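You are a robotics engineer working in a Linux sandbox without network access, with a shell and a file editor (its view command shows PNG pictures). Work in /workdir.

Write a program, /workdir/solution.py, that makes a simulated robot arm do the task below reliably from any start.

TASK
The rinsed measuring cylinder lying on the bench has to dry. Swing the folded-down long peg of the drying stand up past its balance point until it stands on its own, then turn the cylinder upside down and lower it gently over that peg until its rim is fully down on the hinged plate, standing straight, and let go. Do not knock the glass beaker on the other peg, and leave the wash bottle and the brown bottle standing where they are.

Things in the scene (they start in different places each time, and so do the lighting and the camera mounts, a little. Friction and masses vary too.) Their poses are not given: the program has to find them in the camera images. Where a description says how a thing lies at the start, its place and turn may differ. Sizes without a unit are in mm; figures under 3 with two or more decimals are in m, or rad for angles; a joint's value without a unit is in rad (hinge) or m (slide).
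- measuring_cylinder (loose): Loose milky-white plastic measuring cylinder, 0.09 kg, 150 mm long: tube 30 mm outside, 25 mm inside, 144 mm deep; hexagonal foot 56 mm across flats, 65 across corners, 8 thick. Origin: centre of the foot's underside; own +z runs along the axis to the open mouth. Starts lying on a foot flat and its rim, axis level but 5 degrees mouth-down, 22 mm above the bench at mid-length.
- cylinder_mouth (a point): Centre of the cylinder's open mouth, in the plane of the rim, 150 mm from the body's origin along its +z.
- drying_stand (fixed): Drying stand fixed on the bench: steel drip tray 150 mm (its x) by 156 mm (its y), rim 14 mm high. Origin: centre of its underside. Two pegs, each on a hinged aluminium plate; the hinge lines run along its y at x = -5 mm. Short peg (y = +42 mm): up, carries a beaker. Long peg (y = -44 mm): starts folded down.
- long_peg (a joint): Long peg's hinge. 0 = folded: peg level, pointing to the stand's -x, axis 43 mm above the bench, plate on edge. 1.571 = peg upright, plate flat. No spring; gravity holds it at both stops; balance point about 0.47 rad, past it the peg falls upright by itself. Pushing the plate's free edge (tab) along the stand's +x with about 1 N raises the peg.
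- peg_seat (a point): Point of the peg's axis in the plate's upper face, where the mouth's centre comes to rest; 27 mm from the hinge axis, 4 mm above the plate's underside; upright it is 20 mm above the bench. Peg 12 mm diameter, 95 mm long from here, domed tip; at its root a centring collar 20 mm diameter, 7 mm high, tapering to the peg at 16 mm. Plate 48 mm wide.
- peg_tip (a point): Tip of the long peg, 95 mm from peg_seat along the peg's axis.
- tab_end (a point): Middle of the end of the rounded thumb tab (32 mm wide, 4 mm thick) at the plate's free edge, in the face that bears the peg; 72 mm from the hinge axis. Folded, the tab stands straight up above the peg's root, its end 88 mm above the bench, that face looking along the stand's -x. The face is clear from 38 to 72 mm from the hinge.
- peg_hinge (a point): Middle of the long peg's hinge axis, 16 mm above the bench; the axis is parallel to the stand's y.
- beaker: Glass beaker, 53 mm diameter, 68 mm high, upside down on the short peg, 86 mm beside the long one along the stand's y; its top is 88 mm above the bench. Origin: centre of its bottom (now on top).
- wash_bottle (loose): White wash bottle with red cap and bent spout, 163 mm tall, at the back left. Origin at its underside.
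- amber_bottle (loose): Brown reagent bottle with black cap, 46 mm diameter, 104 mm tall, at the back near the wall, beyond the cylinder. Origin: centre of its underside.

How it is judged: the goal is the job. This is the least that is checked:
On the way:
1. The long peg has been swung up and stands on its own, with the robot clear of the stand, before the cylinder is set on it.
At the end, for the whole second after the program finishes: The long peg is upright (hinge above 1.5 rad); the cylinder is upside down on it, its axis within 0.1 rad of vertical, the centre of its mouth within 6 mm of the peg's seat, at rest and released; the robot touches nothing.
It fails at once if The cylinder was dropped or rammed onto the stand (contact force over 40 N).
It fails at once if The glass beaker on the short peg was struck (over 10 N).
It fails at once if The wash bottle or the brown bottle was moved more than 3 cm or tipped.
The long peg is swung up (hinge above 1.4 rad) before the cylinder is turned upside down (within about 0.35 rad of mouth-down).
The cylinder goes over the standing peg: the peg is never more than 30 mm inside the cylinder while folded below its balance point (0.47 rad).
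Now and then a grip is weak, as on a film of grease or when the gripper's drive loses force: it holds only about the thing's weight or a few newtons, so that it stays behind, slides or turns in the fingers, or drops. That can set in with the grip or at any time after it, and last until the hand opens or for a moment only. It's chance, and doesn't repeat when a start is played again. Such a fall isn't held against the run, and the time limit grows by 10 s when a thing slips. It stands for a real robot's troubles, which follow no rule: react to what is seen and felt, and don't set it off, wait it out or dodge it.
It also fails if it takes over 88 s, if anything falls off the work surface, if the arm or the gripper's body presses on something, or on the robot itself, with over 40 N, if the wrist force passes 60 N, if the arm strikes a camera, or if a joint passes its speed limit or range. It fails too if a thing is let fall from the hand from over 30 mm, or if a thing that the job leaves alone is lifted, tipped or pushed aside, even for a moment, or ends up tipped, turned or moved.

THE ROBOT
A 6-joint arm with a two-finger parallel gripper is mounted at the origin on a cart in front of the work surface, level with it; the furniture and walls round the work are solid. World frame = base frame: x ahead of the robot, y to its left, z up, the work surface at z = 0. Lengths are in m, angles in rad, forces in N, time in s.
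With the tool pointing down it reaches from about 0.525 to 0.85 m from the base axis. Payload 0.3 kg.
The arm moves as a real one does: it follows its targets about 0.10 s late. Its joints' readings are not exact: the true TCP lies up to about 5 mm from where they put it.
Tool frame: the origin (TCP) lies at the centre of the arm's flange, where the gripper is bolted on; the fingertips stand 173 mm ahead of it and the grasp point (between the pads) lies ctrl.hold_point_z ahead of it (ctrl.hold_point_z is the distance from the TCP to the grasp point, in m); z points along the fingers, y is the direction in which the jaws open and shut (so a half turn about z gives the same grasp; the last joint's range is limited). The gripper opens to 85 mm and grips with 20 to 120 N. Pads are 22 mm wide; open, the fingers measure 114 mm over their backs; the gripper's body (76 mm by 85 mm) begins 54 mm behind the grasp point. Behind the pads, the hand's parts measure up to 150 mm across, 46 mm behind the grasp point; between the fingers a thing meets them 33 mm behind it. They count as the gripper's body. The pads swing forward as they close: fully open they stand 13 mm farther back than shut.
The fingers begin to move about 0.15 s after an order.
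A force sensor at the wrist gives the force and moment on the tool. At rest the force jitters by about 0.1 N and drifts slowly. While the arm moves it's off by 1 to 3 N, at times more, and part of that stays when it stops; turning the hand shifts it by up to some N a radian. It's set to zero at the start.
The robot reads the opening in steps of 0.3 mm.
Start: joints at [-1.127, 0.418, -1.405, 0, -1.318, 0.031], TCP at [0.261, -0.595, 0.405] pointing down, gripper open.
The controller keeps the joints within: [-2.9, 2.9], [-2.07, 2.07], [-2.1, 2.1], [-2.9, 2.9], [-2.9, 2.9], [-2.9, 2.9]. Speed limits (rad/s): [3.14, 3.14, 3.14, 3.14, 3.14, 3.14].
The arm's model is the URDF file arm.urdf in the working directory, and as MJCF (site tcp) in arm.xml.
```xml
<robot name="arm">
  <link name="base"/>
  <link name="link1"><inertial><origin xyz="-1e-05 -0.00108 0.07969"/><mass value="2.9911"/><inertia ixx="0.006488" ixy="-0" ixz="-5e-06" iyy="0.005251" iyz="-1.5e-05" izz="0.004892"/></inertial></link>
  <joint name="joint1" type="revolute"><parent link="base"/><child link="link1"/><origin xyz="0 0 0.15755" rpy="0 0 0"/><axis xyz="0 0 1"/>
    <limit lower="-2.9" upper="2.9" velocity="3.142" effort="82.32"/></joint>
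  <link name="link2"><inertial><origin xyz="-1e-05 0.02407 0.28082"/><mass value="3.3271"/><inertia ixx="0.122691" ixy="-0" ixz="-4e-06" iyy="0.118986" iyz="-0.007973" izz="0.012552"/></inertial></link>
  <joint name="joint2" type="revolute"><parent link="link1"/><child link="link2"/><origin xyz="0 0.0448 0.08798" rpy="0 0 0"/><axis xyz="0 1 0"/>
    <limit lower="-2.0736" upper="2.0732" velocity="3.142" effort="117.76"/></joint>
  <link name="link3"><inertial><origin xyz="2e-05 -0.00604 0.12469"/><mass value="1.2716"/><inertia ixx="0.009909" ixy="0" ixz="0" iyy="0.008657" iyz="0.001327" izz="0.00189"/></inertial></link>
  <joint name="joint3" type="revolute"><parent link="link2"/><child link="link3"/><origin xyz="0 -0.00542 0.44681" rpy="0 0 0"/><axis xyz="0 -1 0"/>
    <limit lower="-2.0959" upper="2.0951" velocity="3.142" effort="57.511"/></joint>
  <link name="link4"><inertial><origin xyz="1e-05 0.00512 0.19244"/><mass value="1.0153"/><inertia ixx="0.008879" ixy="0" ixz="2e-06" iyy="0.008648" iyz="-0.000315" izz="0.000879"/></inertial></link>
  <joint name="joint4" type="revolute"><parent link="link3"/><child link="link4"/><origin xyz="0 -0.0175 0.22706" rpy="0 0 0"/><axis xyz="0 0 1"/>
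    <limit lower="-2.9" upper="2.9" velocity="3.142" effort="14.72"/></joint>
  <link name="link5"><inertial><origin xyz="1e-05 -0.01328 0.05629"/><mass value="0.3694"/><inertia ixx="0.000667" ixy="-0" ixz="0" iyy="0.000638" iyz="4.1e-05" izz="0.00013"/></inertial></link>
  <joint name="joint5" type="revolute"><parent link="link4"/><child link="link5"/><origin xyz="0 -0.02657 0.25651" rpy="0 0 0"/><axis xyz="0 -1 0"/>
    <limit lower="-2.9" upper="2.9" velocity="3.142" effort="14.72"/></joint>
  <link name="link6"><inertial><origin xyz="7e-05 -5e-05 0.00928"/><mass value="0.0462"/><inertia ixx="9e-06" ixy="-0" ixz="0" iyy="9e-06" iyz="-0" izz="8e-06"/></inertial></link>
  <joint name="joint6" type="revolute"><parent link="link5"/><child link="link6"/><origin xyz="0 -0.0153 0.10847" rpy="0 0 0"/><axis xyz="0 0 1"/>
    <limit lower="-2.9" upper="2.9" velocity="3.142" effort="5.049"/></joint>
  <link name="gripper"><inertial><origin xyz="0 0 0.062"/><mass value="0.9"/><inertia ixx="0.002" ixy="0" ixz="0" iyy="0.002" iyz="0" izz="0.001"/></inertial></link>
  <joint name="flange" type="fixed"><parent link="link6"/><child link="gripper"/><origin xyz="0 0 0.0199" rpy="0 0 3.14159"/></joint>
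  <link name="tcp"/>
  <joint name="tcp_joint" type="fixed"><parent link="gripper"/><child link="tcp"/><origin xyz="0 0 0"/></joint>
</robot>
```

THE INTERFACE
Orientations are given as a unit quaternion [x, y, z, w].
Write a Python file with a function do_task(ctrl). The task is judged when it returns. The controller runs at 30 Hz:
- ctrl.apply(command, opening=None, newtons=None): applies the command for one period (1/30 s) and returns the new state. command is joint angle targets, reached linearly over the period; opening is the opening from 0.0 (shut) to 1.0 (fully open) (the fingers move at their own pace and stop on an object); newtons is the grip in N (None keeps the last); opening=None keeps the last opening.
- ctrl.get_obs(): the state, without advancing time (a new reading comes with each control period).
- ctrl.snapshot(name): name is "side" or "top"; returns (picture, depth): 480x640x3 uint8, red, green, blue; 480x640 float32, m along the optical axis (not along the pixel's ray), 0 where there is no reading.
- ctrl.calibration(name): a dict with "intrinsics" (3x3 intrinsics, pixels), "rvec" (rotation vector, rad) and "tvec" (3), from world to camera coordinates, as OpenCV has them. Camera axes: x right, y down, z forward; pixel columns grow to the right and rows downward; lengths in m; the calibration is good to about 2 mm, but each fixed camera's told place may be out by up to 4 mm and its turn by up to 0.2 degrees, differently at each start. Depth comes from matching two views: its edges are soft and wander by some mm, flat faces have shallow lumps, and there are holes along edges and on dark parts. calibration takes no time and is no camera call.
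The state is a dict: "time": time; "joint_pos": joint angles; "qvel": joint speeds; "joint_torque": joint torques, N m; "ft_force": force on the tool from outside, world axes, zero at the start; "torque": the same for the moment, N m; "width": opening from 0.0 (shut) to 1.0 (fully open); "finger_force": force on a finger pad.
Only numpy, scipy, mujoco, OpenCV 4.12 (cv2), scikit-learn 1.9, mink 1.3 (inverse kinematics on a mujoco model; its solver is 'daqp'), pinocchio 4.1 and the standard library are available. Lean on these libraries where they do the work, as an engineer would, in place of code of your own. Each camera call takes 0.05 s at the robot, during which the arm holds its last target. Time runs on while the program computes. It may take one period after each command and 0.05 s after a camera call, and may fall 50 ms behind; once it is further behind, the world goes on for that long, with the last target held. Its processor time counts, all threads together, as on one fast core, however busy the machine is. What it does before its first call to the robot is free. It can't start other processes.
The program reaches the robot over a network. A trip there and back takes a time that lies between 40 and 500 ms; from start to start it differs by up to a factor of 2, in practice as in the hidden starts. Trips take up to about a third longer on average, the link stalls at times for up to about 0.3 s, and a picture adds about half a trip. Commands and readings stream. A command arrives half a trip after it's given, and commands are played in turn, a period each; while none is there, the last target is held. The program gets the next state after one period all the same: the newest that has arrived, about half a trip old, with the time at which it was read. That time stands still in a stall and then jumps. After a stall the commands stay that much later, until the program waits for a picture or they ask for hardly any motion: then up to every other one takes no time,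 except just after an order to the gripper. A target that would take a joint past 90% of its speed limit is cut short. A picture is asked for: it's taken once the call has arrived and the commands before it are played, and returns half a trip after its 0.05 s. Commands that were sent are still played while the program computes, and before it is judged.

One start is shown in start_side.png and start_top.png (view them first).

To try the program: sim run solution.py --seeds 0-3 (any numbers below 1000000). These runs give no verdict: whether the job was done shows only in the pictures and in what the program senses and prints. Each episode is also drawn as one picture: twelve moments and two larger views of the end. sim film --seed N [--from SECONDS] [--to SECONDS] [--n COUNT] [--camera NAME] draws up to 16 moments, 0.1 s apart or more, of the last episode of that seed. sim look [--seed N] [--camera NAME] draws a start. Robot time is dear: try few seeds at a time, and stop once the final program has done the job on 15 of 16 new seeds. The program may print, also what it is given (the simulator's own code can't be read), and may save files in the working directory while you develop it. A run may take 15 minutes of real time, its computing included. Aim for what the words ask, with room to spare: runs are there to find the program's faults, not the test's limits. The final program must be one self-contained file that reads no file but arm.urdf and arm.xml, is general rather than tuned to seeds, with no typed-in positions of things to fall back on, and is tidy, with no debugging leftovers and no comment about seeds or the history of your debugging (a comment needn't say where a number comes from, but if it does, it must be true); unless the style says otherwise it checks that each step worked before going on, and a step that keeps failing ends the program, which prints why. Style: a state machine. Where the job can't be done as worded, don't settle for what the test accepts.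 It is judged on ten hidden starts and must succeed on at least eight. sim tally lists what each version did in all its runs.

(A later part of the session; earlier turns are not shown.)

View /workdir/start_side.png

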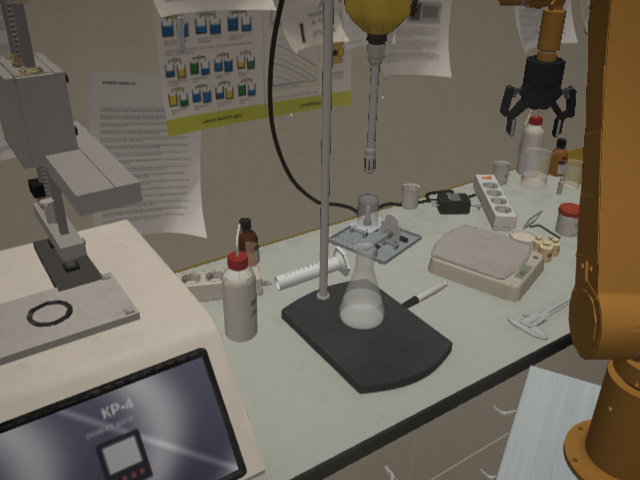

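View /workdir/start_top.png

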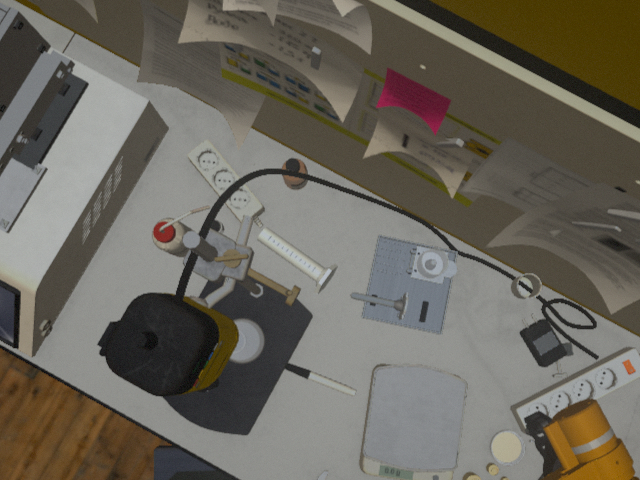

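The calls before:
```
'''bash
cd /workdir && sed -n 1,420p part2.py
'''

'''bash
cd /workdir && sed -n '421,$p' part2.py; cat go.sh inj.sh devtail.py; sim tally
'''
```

```text


# ---------------------------------------------------------------- planning

JOINT_LIMITS = np.array([2.9, 2.07, 2.1, 2.9, 2.9, 2.9]) - 0.04
FULL_OPENING = 0.085
POINTING_DOWN = np.diag([1.0, -1.0, -1.0])
AMPLE, SCANT = 0.012, -0.004    # clearances between the generous spheres and the blurred scene

# Spheres (x, y, z, radius) that cover the links, each in its own frame.
LINK_SPHERES = {
    "link2": np.linspace((0, 0.02, 0, 0.07), (0, 0.02, 0.45, 0.07), 9),
    "link3": np.linspace((0, -0.012, 0, 0.055), (0, -0.015, 0.22, 0.045), 7),
    "link4": np.vstack([np.linspace((0, 0.004, 0.02, 0.036), (0, 0.006, 0.2, 0.032), 7),
                        np.linspace((0, -0.035, 0.2565, 0.042), (0, 0.048, 0.2565, 0.042), 3),
                        (0, 0.045, 0.21, 0.028)]),
    "link5": np.linspace((0, -0.015, 0.04, 0.036), (0, -0.015, 0.11, 0.036), 3),
}


class Unreachable(Exception):
    pass


def swing_and_twist(R):
    """A hand's orientation as its swing away from straight down and its twist before that."""
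    swing = unit(np.cross(-UP, R[:, 2])) * angle_between(-UP, R[:, 2])
    return swing, azimuth(turn(-swing) @ R[:, 0])


def hand_spheres(opening):
    """Spheres (x, y, z, radius) that cover the hand, about the grasp point."""
    half = opening / 2
    fingers = [(0, half + 0.006, 0.005, 0.011), (0, half + 0.008, -0.015, 0.014),
               (0, 0.044 + 0.2 * half, -0.046, 0.023), (0, 0.040, -0.070, 0.024)]
    body = [(0, 0, z, 0.044) for z in (-0.09, -0.115, -0.14)]
    return np.array(fingers + [(x, -y, z, r) for x, y, z, r in fingers] + body)


def cylinder_spheres(pose):
    stations = [(0.004, FOOT_R)] + [(s, TUBE_R + 0.002) for s in np.linspace(0.03, 0.138, 7)]
    return np.array([(*pose.world(s * UP), r) for s, r in stations])


def loaded_spheres(held):
    return np.vstack([hand_spheres(2 * TUBE_R), cylinder_spheres(held)])


def placed(spheres, pose):
    return np.column_stack([pose.world(spheres[:, :3]), spheres[:, 3]])


def outside(points, spheres):
    """The points that lie in none of the spheres."""
    inside = cKDTree(points).query_ball_point(spheres[:, :3], spheres[:, 3])
    return np.delete(points, np.concatenate(inside).astype(int), axis=0)


def twisted(paths, index, angle):
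    """The paths with the last joint turned further by angle during paths[index]."""
    paths = [path.copy() for path in paths]
    paths[index][:, 5] += np.linspace(0, angle, len(paths[index]))
    for path in paths[index + 1:]:
        path[:, 5] += angle
    return paths


def twist_allowed(paths):
    return all(np.abs(path[:, 5]).max() < JOINT_LIMITS[5] for path in paths)


def roomiest(options, least=SCANT, enough=AMPLE):
    """Of (clearance, plan) pairs in order of preference, the first with enough room, else the one
    with clearly the most. The plan is None if none has even the least."""
    best = (-np.inf, None)
    for clearance, plan in options:
        if clearance >= enough:
            return clearance, plan
        if clearance >= max(least, best[0] + 0.003):
            best = clearance, plan
    return best


class Planner:
    """Joint paths for straight moves of the grasp point, and their distance from obstacles."""

    def __init__(self, hold_point_z):
        self.hold = hold_point_z
        self.model = mujoco.MjModel.from_xml_path("arm.xml")
        self.data = mujoco.MjData(self.model)
        self.configuration = mink.Configuration(self.model)
        self.task = mink.FrameTask("tcp", "site", position_cost=1.0, orientation_cost=0.3)
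        self.obstacles = None

    def hand(self, q):
        """The pose of the grasp point."""
        self.data.qpos[:] = q
        mujoco.mj_kinematics(self.model, self.data)
        R = self.data.site_xmat[0].reshape(3, 3).copy()
        return Pose(self.data.site_xpos[0] + self.hold * R[:, 2], R)

    def solve(self, q, pose):
        self.configuration.update(q)
        self.task.set_target(mink.SE3.from_rotation_and_translation(
            mink.SO3.from_matrix(pose.R), pose.world(-self.hold * UP)))
        for _ in range(12):
            step = mink.solve_ik(self.configuration, [self.task], 1.0, "daqp", damping=1e-6, limits=[])
            self.configuration.integrate_inplace(step, 1.0)
            if np.abs(step).max() < 2e-3:
                return self.configuration.q
        raise Unreachable

    def leg(self, q, goal):
        """Joint path from q to the hand pose goal. The last joint's limits are left to the caller."""
        start = self.hand(q)
        (swing0, twist0), (swing1, twist1) = swing_and_twist(start.R), swing_and_twist(goal.R)
        twist = (twist1 - twist0 + np.pi) % (2 * np.pi) - np.pi
        size = max(np.linalg.norm(goal.p - start.p) / 0.025, np.linalg.norm(swing1 - swing0) / 0.1,
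                   abs(twist) / 0.25)
        path = [q]
        for s in np.linspace(0, 1, int(size) + 3)[1:]:
            R = turn(swing0 + s * (swing1 - swing0)) @ turn((twist0 + s * twist) * UP) @ POINTING_DOWN
            path.append(self.solve(path[-1], Pose(start.p + s * (goal.p - start.p), R)))
            if (np.abs(path[-1]) > JOINT_LIMITS)[:5].any() or np.abs(path[-1] - path[-2]).max() > 0.7:
                raise Unreachable
        return np.array(path)

    def routes(self, q, goals, half_turn=None, whole_turn=None):
        """The ways through the goals, one path per goal, that keep the joints in range.

        The hand may make extra half turns in the leg half_turn and whole ones in the leg whole_turn.
        """
        paths = []
        try:
            for goal in goals:
                paths.append(self.leg(paths[-1][-1] if paths else q, goal))
        except Unreachable:
            return []
        options = [paths]
        for index, angles in ((half_turn, (0, 1, -1, 2, -2)), (whole_turn, (0, 2, -2))):
            if index is not None:
                options = [twisted(option, index, a * np.pi) for option in options for a in angles]
        return sorted(filter(twist_allowed, options),
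                      key=lambda option: sum(abs(path[-1, 5] - path[0, 5]) for path in option))

    def spheres(self, q, tool_spheres):
        """World spheres that cover the arm at q and what it carries."""
        hand = self.hand(q)
        links = [placed(spheres, Pose(self.data.body(name).xpos, self.data.body(name).xmat.reshape(3, 3)))
                 for name, spheres in LINK_SPHERES.items()]
        return np.vstack(links + [placed(tool_spheres, hand)])

    def without_robot(self, points, q):
        robot = self.spheres(q, hand_spheres(FULL_OPENING)) + [0, 0, 0, 0.07]
        points = outside(points, np.vstack([robot, [0, 0, 0.1, 0.22]]))
        return points[np.hypot(*points[:, :2].T) < 1.0]

    def see_obstacles(self, views, q, cylinder):
        """Take what stands above the bench, except the robot and the cylinder, as obstacles."""
        top, side = (view.points(crisp=True) for view in views)
        points = np.vstack([top[top[:, 2] > 0.018], side[side[:, 2] > 0.07]])
        points = points[np.unique(np.rint(points / 0.008) @ [1e6, 1e3, 1], return_index=True)[1]]
        for view in views:
            points = points[~view.sees_through(points)]
        points = outside(points, cylinder_spheres(cylinder) + [0, 0, 0, 0.018])
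        self.obstacles = cKDTree(self.without_robot(points, q))

    def set_peg_upright(self, stand):
        points = stand.local(self.obstacles.data)
        folded = (np.abs(points - [-0.05, HINGE[1], 0.06]) < [0.065, 0.032, 0.04]).all(1)
        peg = SEAT + np.linspace(0, PEG_LENGTH, 30)[:, None] * UP
        plate = SEAT + [(x, y, 0.0) for x in np.linspace(-0.027, 0.04, 10) for y in np.linspace(-0.022, 0.022, 7)]
        self.obstacles = cKDTree(stand.world(np.vstack([points[~folded], peg, plate])))

    def room(self, spheres):
        """The least gap between these world spheres and the obstacles, lone stray points apart."""
        distance = self.obstacles.query(spheres[:, :3], k=[2], distance_upper_bound=0.1)[0][:, 0]
        return min(np.min(distance - spheres[:, 3]), 0.03)

    def clearance(self, paths, tool_spheres):
        return self.room(np.vstack([self.spheres(q, tool_spheres) for path in paths for q in path[1:]]))


# ---------------------------------------------------------------- the arm

PERIOD = 1 / 30
JOINT_PACE = np.array([0.7, 0.7, 0.8, 1.0, 1.0, 1.2])    # mean speeds in free moves, rad/s


class Arm:
    """Streams joint targets and keeps the newest reading."""

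    def __init__(self, ctrl, planner):
        self.ctrl, self.planner = ctrl, planner
        self.state = ctrl.get_obs()
        self.q = np.array(self.state["joint_pos"])

    @property
    def hand(self):
        return self.planner.hand(self.q)

    @property
    def sensed_hand(self):
        return self.planner.hand(self.state["joint_pos"])

    @property
    def width(self):
        return self.state["width"] * FULL_OPENING

    def holding(self):
        """Whether, with the fingers ordered shut, the cylinder keeps them apart."""
        return self.width > TUBE_R

    def send(self, q, **gripper):
        self.q = np.array(q)
        self.state = self.ctrl.apply(self.q, **gripper)

    def fingers(self, opening, newtons=None):
        self.send(self.q, opening=opening / FULL_OPENING, newtons=newtons)

    def wait_for_fingers(self):
        """Wait until the fingers have carried out an order and stopped."""
        ordered, widths = self.state["time"], {}
        for _ in range(75):
            self.send(self.q)
            now = self.state["time"]
            widths[now] = self.width
            recent = [w for t, w in widths.items() if t > now - 0.2]
            if now > ordered + 0.8 and len(recent) > 2 and np.ptp(recent) < 0.0005:
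                return

    def settle(self):
        """Wait until the readings show the arm at rest at its target."""
        for _ in range(30):
            self.send(self.q)
            if (np.abs(self.state["joint_pos"] - self.q).max() < 0.003
                    and np.abs(self.state["qvel"]).max() < 0.025):
                return

    def resting_force(self):
        self.settle()
        forces = []
        for _ in range(5):
            self.send(self.q)
            forces.append(self.state["ft_force"])
        return np.mean(forces, axis=0)

    def follow(self, paths, speed=0.25, carrying=False):
        """Run along joint paths, each with a smooth start and end.

        If carrying, brake and return False as soon as the fingers lose the tube.
        """
        for path in paths:
            travel = np.linalg.norm(self.planner.hand(path[-1]).p - self.planner.hand(path[0]).p)
            swing = np.abs(np.diff(path, axis=0)).max(0) * (len(path) - 1)
            seconds = max(travel / speed, np.max(swing / JOINT_PACE), 0.1) + 0.3
            spline = CubicSpline(np.linspace(0, 1, len(path)), path)
            t, rate = 0.0, 1.0
            while t < 1.0 and rate > 0.0:
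                t = min(t + rate * PERIOD / seconds, 1.0)
                self.send(spline(t * t * (3 - 2 * t)))
                if rate < 1.0 or (carrying and not self.holding()):
                    rate -= PERIOD / 0.25
            if rate < 1.0:
                return False
        return True

    def move(self, goal, speed=0.25, carrying=False):
        routes = self.planner.routes(self.q, [goal])
        if not routes:
            raise Unreachable
        return self.follow(routes[0], speed, carrying)

    def feel(self, shift, speed, press, zero=None, give=False):
        """Move by shift, slowing as the force against the move nears press. True if that stopped it.

        speed is a function of the distance left; zero is the wrist force without contact.
        With give, the hand also yields to sideways forces. It pauses while the readings stall.
        """
        if zero is None:
            zero = self.resting_force()
        start, length, direction = self.hand, np.linalg.norm(shift), unit(shift)
        force, aside = np.zeros(3), np.zeros(3)
        gone = pace = pressed = 0.0
        stale = 0
        for _ in range(round(15 / PERIOD)):
            against = -force @ direction
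            wanted = min(speed(length - gone), np.sqrt(0.3 * (length - gone)) + 0.002)
            wanted = max(wanted * min(1.0 - against / press, 1.0), -0.002)
            pace = min(wanted if stale < 2 else 0.0, pace + 0.2 * PERIOD)
            gone = min(gone + pace * PERIOD, length)
            sideways = force + against * direction if give else np.zeros(3)
            if stale < 2:
                aside += unit(sideways) * np.clip(0.004 * (np.linalg.norm(sideways) - 0.8), 0.0, 0.007) * PERIOD
                aside = unit(aside) * min(np.linalg.norm(aside), 0.01)
            before = self.state["time"]
            self.send(self.planner.solve(self.q, start.moved(gone * direction + aside)))
            stale = stale + 1 if self.state["time"] == before else 0
            force += 0.5 * (self.state["ft_force"] - zero - force)
            if against < 0.6 * press:
                pressed = max(pressed - PERIOD, 0.0)
            else:
                # On a slope there is more time, for the hand to yield and slide on.
                pressed += PERIOD * (0.25 if np.linalg.norm(sideways) > 0.4 * against else 1.0)
            if np.linalg.norm(force) > press + 10.0:
                reached = (self.sensed_hand.p - start.p) @ direction
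                self.move(start.moved((min(reached, gone) - 0.002) * direction + aside))
                return True
            if pressed > 0.5:
                return True
            if gone == length:
                return False
        return True


# ---------------------------------------------------------------- the job

FINGERTIP = 0.0183          # ahead of the grasp point, with the fingers shut
GRIP, LIGHT_GRIP = 40.0, 20.0
PAD_OFFSET = 0.003          # the tube is held this far ahead of the grasp point, to clear the bench
HOVER = PEG_LENGTH + 0.06   # of the mouth over the seat: clear of the peg even if the tube has slid
SEATED = 0.0045             # a mouth seen lower than this is past the collar's taper
APPROACH_TURNS = np.radians([65, 80, 50])    # of the fingers at the peg, from straight outwards
MAX_TRIES = 4

Grasp = namedtuple("Grasp", "hand opening")
PickPlan = namedtuple("PickPlan", "opening reach grasp lift turn_over approach")


class Failed(Exception):
    pass


def inverted_hand(held, mouth, approach):
    """The hand pose that holds the cylinder mouth-down at mouth, pointing along azimuth approach."""
    R = frame(heading(approach), -UP) @ frame(UP, held.z).T
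    return Pose(mouth - R @ held.world(LENGTH * UP), R)


def grasps(cylinder, slants, stations):
    """Grasps across the tube, with the fingers slanted towards the mouth, stations from the foot."""
    axis = cylinder.z
    if abs(axis[2]) < 0.8:
        sides = [-UP]
    else:
        sides = [heading(azimuth(cylinder.p) + a) for a in np.radians([65, 90, 40, -65])]
    for opening, station, slant, side in itertools.product((0.066, 0.054), stations, np.radians(slants), sides):
        R = frame(np.cross(axis, side), np.cos(slant) * unit(side - side @ axis * axis) + np.sin(slant) * axis)
        hand = Pose(cylinder.world(station * UP) - PAD_OFFSET * R[:, 2], R)
        if hand.z[2] < -0.3:
            yield Grasp(hand.at_height(max(hand.p[2], FINGERTIP + 0.007)), opening)


class Job:
    """Each state is a method that does one step, checks it, and returns the next state."""

    def __init__(self, ctrl):
        self.ctrl = ctrl
        self.planner = Planner(ctrl.hold_point_z)
        self.arm = Arm(ctrl, self.planner)
        self.home = self.arm.hand
        self.background = None      # the views at the start
        self.stand = None           # the stand's pose
        self.rest = None            # where the cylinder lay at the start
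        self.cylinder = None        # where it was last seen loose
        self.held = None            # its pose in the hand
        self.plan = None
        self.approach = None        # azimuth of the fingers at the peg
        self.free_force = None      # wrist force with the cylinder hanging over the peg

    def run(self):
        state, tries = self.survey, Counter()
        try:
            while state:
                tries[state.__name__] += 1
                if tries[state.__name__] > MAX_TRIES:
                    raise Failed(f"still not done after {MAX_TRIES} tries")
                print(f"{self.arm.state['time']:5.1f} s  {state.__name__}")
                state = state()
        except Unreachable:
            print(f"Stopped in {state.__name__}: the arm cannot reach the pose needed.")
        except Failed as reason:
            print(f"Stopped in {state.__name__}: {reason}.")

    @staticmethod
    def because(reason, state):
        print(f"         {reason}")
        return state

    # ---- looking

    @property
    def seat(self):
        return self.stand.world(SEAT)

    def look(self, count=1):
        """Top and side views, taken with the arm at rest."""
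        self.arm.settle()
        views = [View([self.ctrl.snapshot(name) for _ in range(count)], self.ctrl.calibration(name))
                 for name in ("top", "side")]
        for view, earlier in zip(views, self.background or ()):
            view.eye = earlier.eye
            view.compare_with(earlier)
        return views

    @property
    def mouth(self):
        """Where the mouth of the held cylinder is expected, from the seat."""
        return self.held.carried_by(self.arm.hand).world(LENGTH * UP) - self.seat

    def measure_held(self, skew=0.0):
        """Fit the cylinder between the pads, where it may have slid or turned, and update self.held.

        skew is how far its angle to the pads' faces may change, if the cameras can see that.
        """
        views, hand = self.look(), self.arm.sensed_hand
        guess = Pose(self.held.p, frame(EY, self.held.z)).carried_by(hand)
        pivot = guess.local(hand.p)[2]
        fit = fit_cylinder(views, guess, pivot, [0.014, 0.014, 0.05, skew, 0.08, 0.53])
        turned = fit_cylinder(views, guess, pivot, [0.025, 0.014, 0.05, skew, 1.2, 0.53])
```

```text
        if turned.score > fit.score + 0.015:
            fit = turned
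        print('DBG held', (fit.pose.seen_from(hand).p * 1e3).round(1), fit.pose.seen_from(hand).z.round(3), np.round(fit[1:], 2), 'mouth', ((self.stand.local(fit.mouth) - SEAT) * 1e3).round(1), (self.stand.R.T @ fit.pose.z).round(3), round(self.arm.width * 1e3, 1), round(self.arm.state['finger_force'], 1))
        if fit.sound:
            self.held = fit.pose.seen_from(hand)
        return fit

    def fit_on_peg(self, views):
        """The fit of a cylinder standing on the seat, or None if there is none."""
        guess = Pose(self.seat + LENGTH * UP, frame(EY, -UP))
        fit = fit_cylinder(views, guess, LENGTH, [0.006, 0.006, 0.015, 0.08, 0.08, 0.53])
        print('DBG peg', np.round(fit[1:], 2), 'mouth', ((self.stand.local(fit.mouth) - SEAT) * 1e3).round(1), (self.stand.R.T @ fit.pose.z).round(3))
        return fit if fit.sound else None

    # ---- planning

    def travel(self, goal, opening):
        """Take the empty hand to goal, or to its half-turned twin, by a clear way."""
        hand = self.arm.hand
        back = hand.moved(-0.07 * hand.z)
        detours = ([], [back], [back, back.at_height(0.24)], [hand.at_height(0.24)])
        _, route = roomiest(((self.planner.clearance(paths, hand_spheres(opening)), paths)
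                             for via in detours
                             for paths in self.planner.routes(self.arm.q, via + [goal], half_turn=len(via))),
                            least=-0.015)
        if route is None:
            raise Failed("there is no clear way for the hand")
        self.arm.follow(route)

    def insertion_goals(self, held, approach):
        """Hand poses over the peg, on the seat, and drawn back from the released cylinder."""
        seated = inverted_hand(held, self.seat, approach)
        return [seated.moved(HOVER * UP), seated, seated.moved(-0.07 * heading(approach))]

    def turn_over_plans(self, q, held):
        """Pairs (clearance, (paths, approach)) that lead from q, just lifted, to over the peg."""
        planner, lifted = self.planner, self.planner.hand(q)
        for approach, height in itertools.product(azimuth(self.seat) + APPROACH_TURNS, (0.16, 0.21)):
            insertion = self.insertion_goals(held, approach)
            over = Pose(lifted.at_height(max(lifted.p[2], height)).p, insertion[0].R)
            for paths in planner.routes(q, [over, over.at_height(insertion[0].p[2])] + insertion, whole_turn=0):
                yield min(planner.clearance(paths[:3], loaded_spheres(held)),
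                          planner.clearance(paths[3:], hand_spheres(FULL_OPENING))), (paths[:3], approach)

    def pick_plans(self, candidates, turn_over):
        """Pairs (clearance, PickPlan); with turn_over, only plans that lead on to the peg."""
        planner = self.planner
        for hand, opening in candidates:
            spheres = hand_spheres(opening)
            if planner.room(placed(spheres, hand)) < SCANT:
                continue
            high, lifted = (hand.moved(rise * (UP - hand.z * [1, 1, 0])) for rise in (0.12, 0.06))
            for paths in planner.routes(self.arm.q, [high, hand.moved(-0.045 * hand.z), hand, lifted], half_turn=0):
                clearance, onward = planner.clearance(paths, spheres), (None, None)
                if clearance < SCANT:
                    continue
                if turn_over:
                    held = self.cylinder.seen_from(planner.hand(paths[2][-1]))
                    room, onward = roomiest(self.turn_over_plans(paths[3][-1], held), enough=min(clearance, AMPLE))
                    clearance = min(clearance, room)
                if onward:
                    yield clearance, PickPlan(opening, paths[:2], hand, lifted, *onward)

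    def choose_approach(self):
        """An azimuth from which the cylinder, as it is now held, can be lowered onto the peg."""
        if not -0.15 < self.held.z[2] < 0.75:
            return None
        approaches = [self.approach, *(azimuth(self.seat) + APPROACH_TURNS)]
        return roomiest(((self.planner.clearance(paths, hand_spheres(FULL_OPENING)), approach)
                         for approach in approaches
                         for paths in self.planner.routes(self.arm.q, self.insertion_goals(self.held, approach))),
                        least=0.002)[1]

    def lay_down_plans(self):
        """Pairs (clearance, paths) that end over the cylinder's first place, the last one going down.

        Where the hand cannot lean far enough to level the cylinder, the bench turns it in the fingers.
        """
        hand, held = self.arm.hand, self.held
        ahead = heading(azimuth(self.rest.z))
        level = np.arcsin(held.z[2]) - LYING_DIP
        place = self.rest.world(np.clip(held.local(np.zeros(3))[2], 0.02, 0.12) * UP)
        for lean in sorted({np.clip(level, -0.5, 0.5), -0.2, 0.0, 0.2, 0.35}, key=lambda a: abs(a - level)):
            z = np.sin(lean) * ahead - np.cos(lean) * UP
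            down = Pose(place, frame(np.sign(held.z[0]) * np.cross(z, ahead), z)).at_height(FINGERTIP + 0.006)
            lowest = min(s[2] - s[3] for s in cylinder_spheres(held.carried_by(down)))
            above = down.moved((0.025 - lowest) * UP)
            high = above.moved(0.07 * UP - 0.07 * z * [1, 1, 0])
            over = Pose(high.at_height(max(high.p[2], hand.p[2])).p, hand.R)
            for paths in self.planner.routes(self.arm.q, [over, high, above, down], whole_turn=1):
                yield min(self.planner.clearance(paths[:3], loaded_spheres(held)),
                          self.planner.clearance(paths[3:], hand_spheres(0.06))), paths

    # ---- states

    def survey(self):
        """Find the stand, the cylinder and everything that is in the way."""
        top, side = self.look(2)
        heights = HeightMap(top)
        self.stand, top_quality = find_stand(top, heights)
        shift, side_quality = side_camera_shift(side, self.stand)
        side.eye = side.eye + shift
        if top_quality < 0.42 or side_quality < 0.33:
            return self.because("the stand was not made out", self.survey)
        fit = max((fit_cylinder([top, side], lying_pose(*place), LENGTH / 2, [0, 0.012, 0.015, 0.2, 0, 0])
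                   for place in heights.matches(cylinder_shape, 2)), key=lambda f: f.score)
        print('DBG survey', self.stand.p.round(3), round(top_quality, 2), (shift * 1e3).round(1), round(side_quality, 2), fit.pose.p.round(3), fit.pose.z.round(2), np.round(fit[1:], 2))
        if not fit.sound:
            return self.because("the cylinder was not made out", self.survey)
        self.rest = self.cylinder = fit.pose
        self.background = [top, side]
        self.planner.see_obstacles(self.background, self.arm.q, self.cylinder)
        return self.raise_peg

    def raise_peg(self):
        """Push the tab over with the shut fingers; the peg follows them down onto its stop."""
        arm, stand = self.arm, self.stand
        before_tab = Pose(stand.world([HINGE[0] - 0.034, HINGE[1], 0.069 + FINGERTIP]), frame(stand.R[:, 1], -UP))
        arm.fingers(0.0, LIGHT_GRIP)
        self.travel(before_tab.moved(0.06 * UP), 0.0)
        blocked = (arm.feel(-0.06 * UP, lambda left: 0.06 if left > 0.03 else 0.04, 8.0)
                   or arm.feel(0.098 * stand.R[:, 0], lambda left: 0.05, 10.0))
        arm.move(arm.hand.at_height(0.19), 0.15)
        if not peg_stands(self.look(), stand):
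            return self.because("the fingers were blocked" if blocked else "the peg is not up", self.raise_peg)
        self.planner.set_peg_upright(stand)
        return self.grasp

    def grasp(self):
        """Grip the tube near its centre of mass, the hand leaning so that it can later be inverted."""
        arm = self.arm
        c, plan = roomiest(self.pick_plans(grasps(self.cylinder, (25, 15, 5), (0.056, 0.07)), True), enough=0.008)
        if plan is None:
            c, plan = roomiest(self.pick_plans(grasps(self.cylinder, (5, 25, -15, -30), (0.07, 0.11)), False))
        if plan is None:
            raise Failed("the cylinder lies where the hand cannot get at it")
        self.plan, self.approach = plan, plan.approach
        print('DBG plan', round(c, 3), plan.turn_over and self.planner.hand(plan.turn_over[0][-1]).p.round(3), plan.opening, plan.grasp.z.round(2), self.cylinder.local(plan.grasp.p).round(3), plan.approach)
        arm.fingers(plan.opening)
        arm.follow(plan.reach)
        arm.feel(plan.grasp.p - arm.hand.p, lambda left: 0.04 if left > 0.016 else 0.015, 5.0)
        if np.linalg.norm(plan.grasp.p - arm.hand.p) > 0.008:
            return self.because("the fingers met something on the way down", self.find_cylinder)
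        arm.fingers(0.0, GRIP)
        arm.wait_for_fingers()
        if abs(arm.width - 2 * TUBE_R) > 0.008:
            return self.because("the fingers did not close on the tube", self.find_cylinder)
        self.held = self.cylinder.seen_from(arm.hand)
        return self.lift

    def lift(self):
        arm, gripped = self.arm, self.held
        if not arm.move(Pose(self.plan.lift.p, arm.hand.R), 0.12, carrying=True):
            return self.because("the cylinder stayed behind", self.find_cylinder)
        self.measure_held(skew=0.08)
        if not arm.holding():
            return self.because("the cylinder fell", self.find_cylinder)
        if (angle_between(self.held.z, gripped.z) > 0.15 or np.linalg.norm(self.held.p - gripped.p) > 0.025
                or arm.state["finger_force"] < GRIP / 4):
            return self.because("the grip is slipping", self.lay_down)
        if not self.plan.turn_over:
            return self.because("it cannot be inverted in this grip", self.lay_down)
        return self.turn_over

    def turn_over(self):
        """Turn the cylinder mouth-down over the free bench, then carry it over the peg."""
        paths = [path.copy() for path in self.plan.turn_over]
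        paths[0][0] = self.arm.q
        if not self.arm.follow(paths, 0.2, carrying=True):
            return self.because("the cylinder fell", self.find_cylinder)
        return self.sight

    def sight(self):
        """Measure the grip with the wrist rolled: upright, the foot hides the tube from the top camera."""
        arm = self.arm
        hand, eye = arm.hand, self.background[0].eye
        axis = self.held.carried_by(hand).z
        for roll in sorted((0.5, -0.5), key=lambda a: -(turn(a * hand.z) @ axis) @ (eye - hand.p)):
            routes = self.planner.routes(arm.q, [Pose(hand.p, turn(roll * hand.z) @ hand.R)])
            if routes:
                arm.follow(routes[0], carrying=True)
                break
        lifted = self.held
        fit = self.measure_held(skew=0.08)
        if not arm.holding():
            return self.because("the cylinder fell", self.find_cylinder)
        if not fit.sound:
            arm.move(hand)
            return self.because("the cylinder was not made out", self.sight)
        if angle_between(lifted.z, self.held.z) < 0.04:
            # The axis agrees with that measured after the lift, so both count.
            self.held = Pose(self.held.p, frame(EY, self.held.z + lifted.z))
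        return self.align

    def align(self):
        """Bring the mouth just over the peg's tip, with both seen in the same pictures."""
        arm = self.arm
        target = (PEG_LENGTH + 0.012) * UP
        for _ in range(MAX_TRIES):
            approach = self.choose_approach()
            if approach is None:
                return self.because("the cylinder has turned too far in the fingers", self.lay_down)
            self.approach = approach
            goal = inverted_hand(self.held, self.seat + target, approach)
            if self.mouth[2] < target[2] + 0.03 and np.linalg.norm(self.mouth[:2]) > 0.01:
                arm.move(arm.hand.moved((target[2] + 0.03 - self.mouth[2]) * UP), 0.08, carrying=True)
            arm.move(goal, 0.08, carrying=True)
            fit = self.measure_held()
            if not arm.holding():
                return self.because("the cylinder fell", self.find_cylinder)
            if fit.sound and np.linalg.norm(self.mouth - target) < 0.006 and angle_between(fit.pose.z, -UP) < 0.03:
                arm.move(arm.hand.moved(-self.mouth * [1, 1, 0]))
                return self.lower
            if fit.sound and self.mouth[2] < PEG_LENGTH - 0.01 and np.linalg.norm(self.mouth[:2]) < 0.008:
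                return self.because("the cylinder has slid down over the peg", self.lower)
        return self.because("the cylinder could not be lined up with the peg", self.lay_down)

    def lower(self):
        """Slide the cylinder down the peg until its mouth is just over the collar."""
        arm = self.arm
        self.free_force = arm.resting_force()
        blocked = arm.feel((0.024 - self.mouth[2]) * UP, lambda left: 0.012 if left > 0.062 else 0.02,
                           5.0, self.free_force, give=True)
        if blocked and self.measure_held().sound and self.mouth[2] > 0.03:
            return self.because("the rim caught on the peg", self.back_off)
        return self.set_down

    def set_down(self):
        """Centre the mouth on the collar and lower it until the plate bears it."""
        arm = self.arm
        fit = self.measure_held()
        if not arm.holding():
            return self.because("the cylinder left the fingers", self.find_cylinder)
        if not fit.sound or np.linalg.norm(self.mouth[:2]) > 0.012:
            return self.because("the cylinder is not on the peg", self.back_off)
        if self.mouth[2] > 0.016:
            arm.move(arm.hand.moved(-self.mouth * [1, 1, 0]), 0.03)
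        borne = arm.feel(-(max(self.mouth[2], 0.0) + 0.008) * UP, lambda left: 0.008 if left > 0.014 else 0.004,
                         5.0, self.free_force, give=True)
        fit = self.measure_held()
        if fit.mouth[2] - self.seat[2] > (SEATED if borne else SEATED / 2):
            return self.because("the rim is not yet on the plate", self.set_down)
        return self.release

    def back_off(self):
        """Lift the cylinder clear of the peg for another try."""
        self.arm.feel(max(HOVER - self.mouth[2], 0.02) * UP, lambda left: 0.05, 8.0, self.free_force, give=True)
        return self.sight

    def release(self):
        arm = self.arm
        arm.fingers(FULL_OPENING)
        arm.wait_for_fingers()
        if arm.width < 0.07:
            return self.because("the fingers did not open", self.release)
        arm.move(arm.hand.moved(-0.07 * heading(self.approach)), 0.08)
        return self.verify

    def verify(self):
        fit = self.fit_on_peg(self.look())
        if fit is None:
            return self.because("the cylinder is not on the peg", self.find_cylinder)
        offset, tilt = fit.mouth - self.seat, angle_between(fit.pose.z, -UP)
        aside = np.linalg.norm((fit.pose.world(LENGTH / 2 * UP) - self.seat)[:2])
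        seen = (f"it is seen {1000 * aside:.1f} mm off the peg's axis and {tilt:.3f} rad off vertical, "
                f"its rim {1000 * offset[2]:.1f} mm above the plate")
        if aside > 0.007 or offset[2] > SEATED or tilt > 0.07:
            raise Failed(f"the cylinder is on the peg but not properly seated: {seen}")
        print(f"Done: the cylinder stands on the peg; {seen}.")
        return None

    def lay_down(self):
        """Put the cylinder back where it first lay, to grip it afresh."""
        arm = self.arm
        _, paths = roomiest(self.lay_down_plans())
        if paths is None:
            raise Failed("there is no clear way to lay the cylinder down")
        if arm.follow(paths[:3], 0.2, carrying=True):
            arm.fingers(0.0, LIGHT_GRIP)
            arm.feel(self.planner.hand(paths[3][-1]).p - arm.hand.p, lambda left: 0.018, 12.0)
        return self.find_cylinder

    def find_cylinder(self):
        """Open the hand, take it out of sight, and find the cylinder wherever it has come to rest."""
        arm, planner = self.arm, self.planner
        arm.fingers(0.06)
        arm.wait_for_fingers()
        if arm.hand.p[2] < 0.15 or np.linalg.norm((arm.hand.p - self.seat)[:2]) < 0.04:
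            arm.move(arm.hand.moved(-0.07 * arm.hand.z), 0.12)
        self.travel(self.home, 0.06)
        views = self.look(2)
        points = views[0].points(crisp=True)
        points = planner.without_robot(points[(points[:, 2] > 0.024) & (points[:, 2] < 0.2)], arm.q)
        strange = points[np.isinf(planner.obstacles.query(points, distance_upper_bound=0.011)[0])]
        fits = [fit_cylinder(views, guess, LENGTH / 2, [0.018, 0.018, 0.03, 0.25, 0.25, 0.53])
                for guess in guesses_from_points(strange)]
        print('DBG find', len(strange), [(f.pose.p.round(3), f.pose.z.round(2), np.round(f[1:], 2)) for f in fits])
        fit = max(fits, key=lambda f: f.score, default=None)
        on_peg = self.fit_on_peg(views)
        if on_peg and (fit is None or on_peg.score > fit.score - 0.05):
            return self.verify
        if fit is None or not fit.sound:
            return self.because("the cylinder was not found", self.find_cylinder)
        self.cylinder = fit.pose
        return self.grasp if peg_stands(views, self.stand) else self.raise_peg


def do_task(ctrl):
    Job(ctrl).run()
cat part1.py part2.py > solution.py; cat solution.py devtail.py > dev.py
sim run dev.py --seeds $1 | tee log
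python - <<'P'
import re,os
for b in re.split(r'(?m)^seed ',open('log').read())[1:]:
    m=re.search(r'KEY (\d+)',b)
    if m: os.rename(f'data/k{m[1]}.pkl','data/r%s.pkl'%b.split(':')[0])
P
cat part1.py part2.py > solution.py; (cat solution.py devtail.py; echo "FAULT=$2"; cat inject.py) > dev_fault$1.py
sim run dev_fault$1.py --seeds $1 > log$1; cat log$1; k=$(grep -o 'KEY [0-9]*' log$1 | cut -c5-); mv data/k$k.pkl data/r$1.pkl; rm dev_fault$1.py

import pickle
_task = do_task
class Rec:
    def __init__(s, c): s.c=c; s.hold_point_z=c.hold_point_z; s.log=[]; s.shots=[]
    def apply(s, q, **k):
        o=s.c.apply(q, **k); s.log.append((np.array(q),k,o)); return o
    def get_obs(s): return s.c.get_obs()
    def calibration(s,n): return s.c.calibration(n)
    def snapshot(s,n):
        r=s.c.snapshot(n); s.shots.append((n,len(s.log),r)); return r
def do_task(ctrl):
    r=Rec(ctrl)
    try: _task(r)
    finally:
        cal={n:ctrl.calibration(n) for n in('top','side')}
        k=int(abs(cal['top']['tvec'][0])*1e7); print('KEY',k)
        pickle.dump(dict(log=r.log,shots=r.shots,cal=cal),open('data/k%d.pkl'%k,'wb'))
version 1, grab.py: 1 runs, on seeds 0; peak wrist force 0 N, highest fall 0 mm, largest shift of a thing to be left alone 0 mm
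version 2, grab.py: 12 runs, on seeds 0-11; peak wrist force 0 N, highest fall 0 mm, largest shift of a thing to be left alone 1 mm
version 3, dev.py: 2 runs, on seeds 0-1; peak wrist force 9 N, highest fall 6 mm, largest shift of a thing to be left alone 0 mm
version 4, dev.py: 2 runs, on seeds 1-2; peak wrist force 8 N, highest fall 1 mm, largest shift of a thing to be left alone 0 mm
version 5, dev.py: 4 runs, on seeds 1-2,5,9; peak wrist force 8 N, highest fall 0 mm, largest shift of a thing to be left alone 0 mm
version 6, dev_fault3.py: 1 runs, on seeds 3; peak wrist force 3 N, highest fall 93 mm, largest shift of a thing to be left alone 0 mm
version 7, dev_fault4.py: 1 runs, on seeds 4; peak wrist force 6 N, highest fall 190 mm, largest shift of a thing to be left alone 0 mm
version 8, dev_fault6.py: 1 runs, on seeds 6; peak wrist force 6 N, highest fall 11 mm, largest shift of a thing to be left alone 0 mm
version 9, dev_fault7.py: 1 runs, on seeds 7; peak wrist force 6 N, highest fall 14 mm, largest shift of a thing to be left alone 1 mm
version 10, dev_fault8.py: 1 runs, on seeds 8; peak wrist force 6 N, highest fall 32 mm, largest shift of a thing to be left alone 1 mm
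version 11, dev_fault10.py: 1 runs, on seeds 10; peak wrist force 10 N, highest fall 0 mm, largest shift of a thing to be left alone 0 mm
version 12, dev.py: 8 runs, on seeds 11-18; peak wrist force 15 N, highest fall 0 mm, largest shift of a thing to be left alone 1 mm
The program as it stands hasn't run.
```

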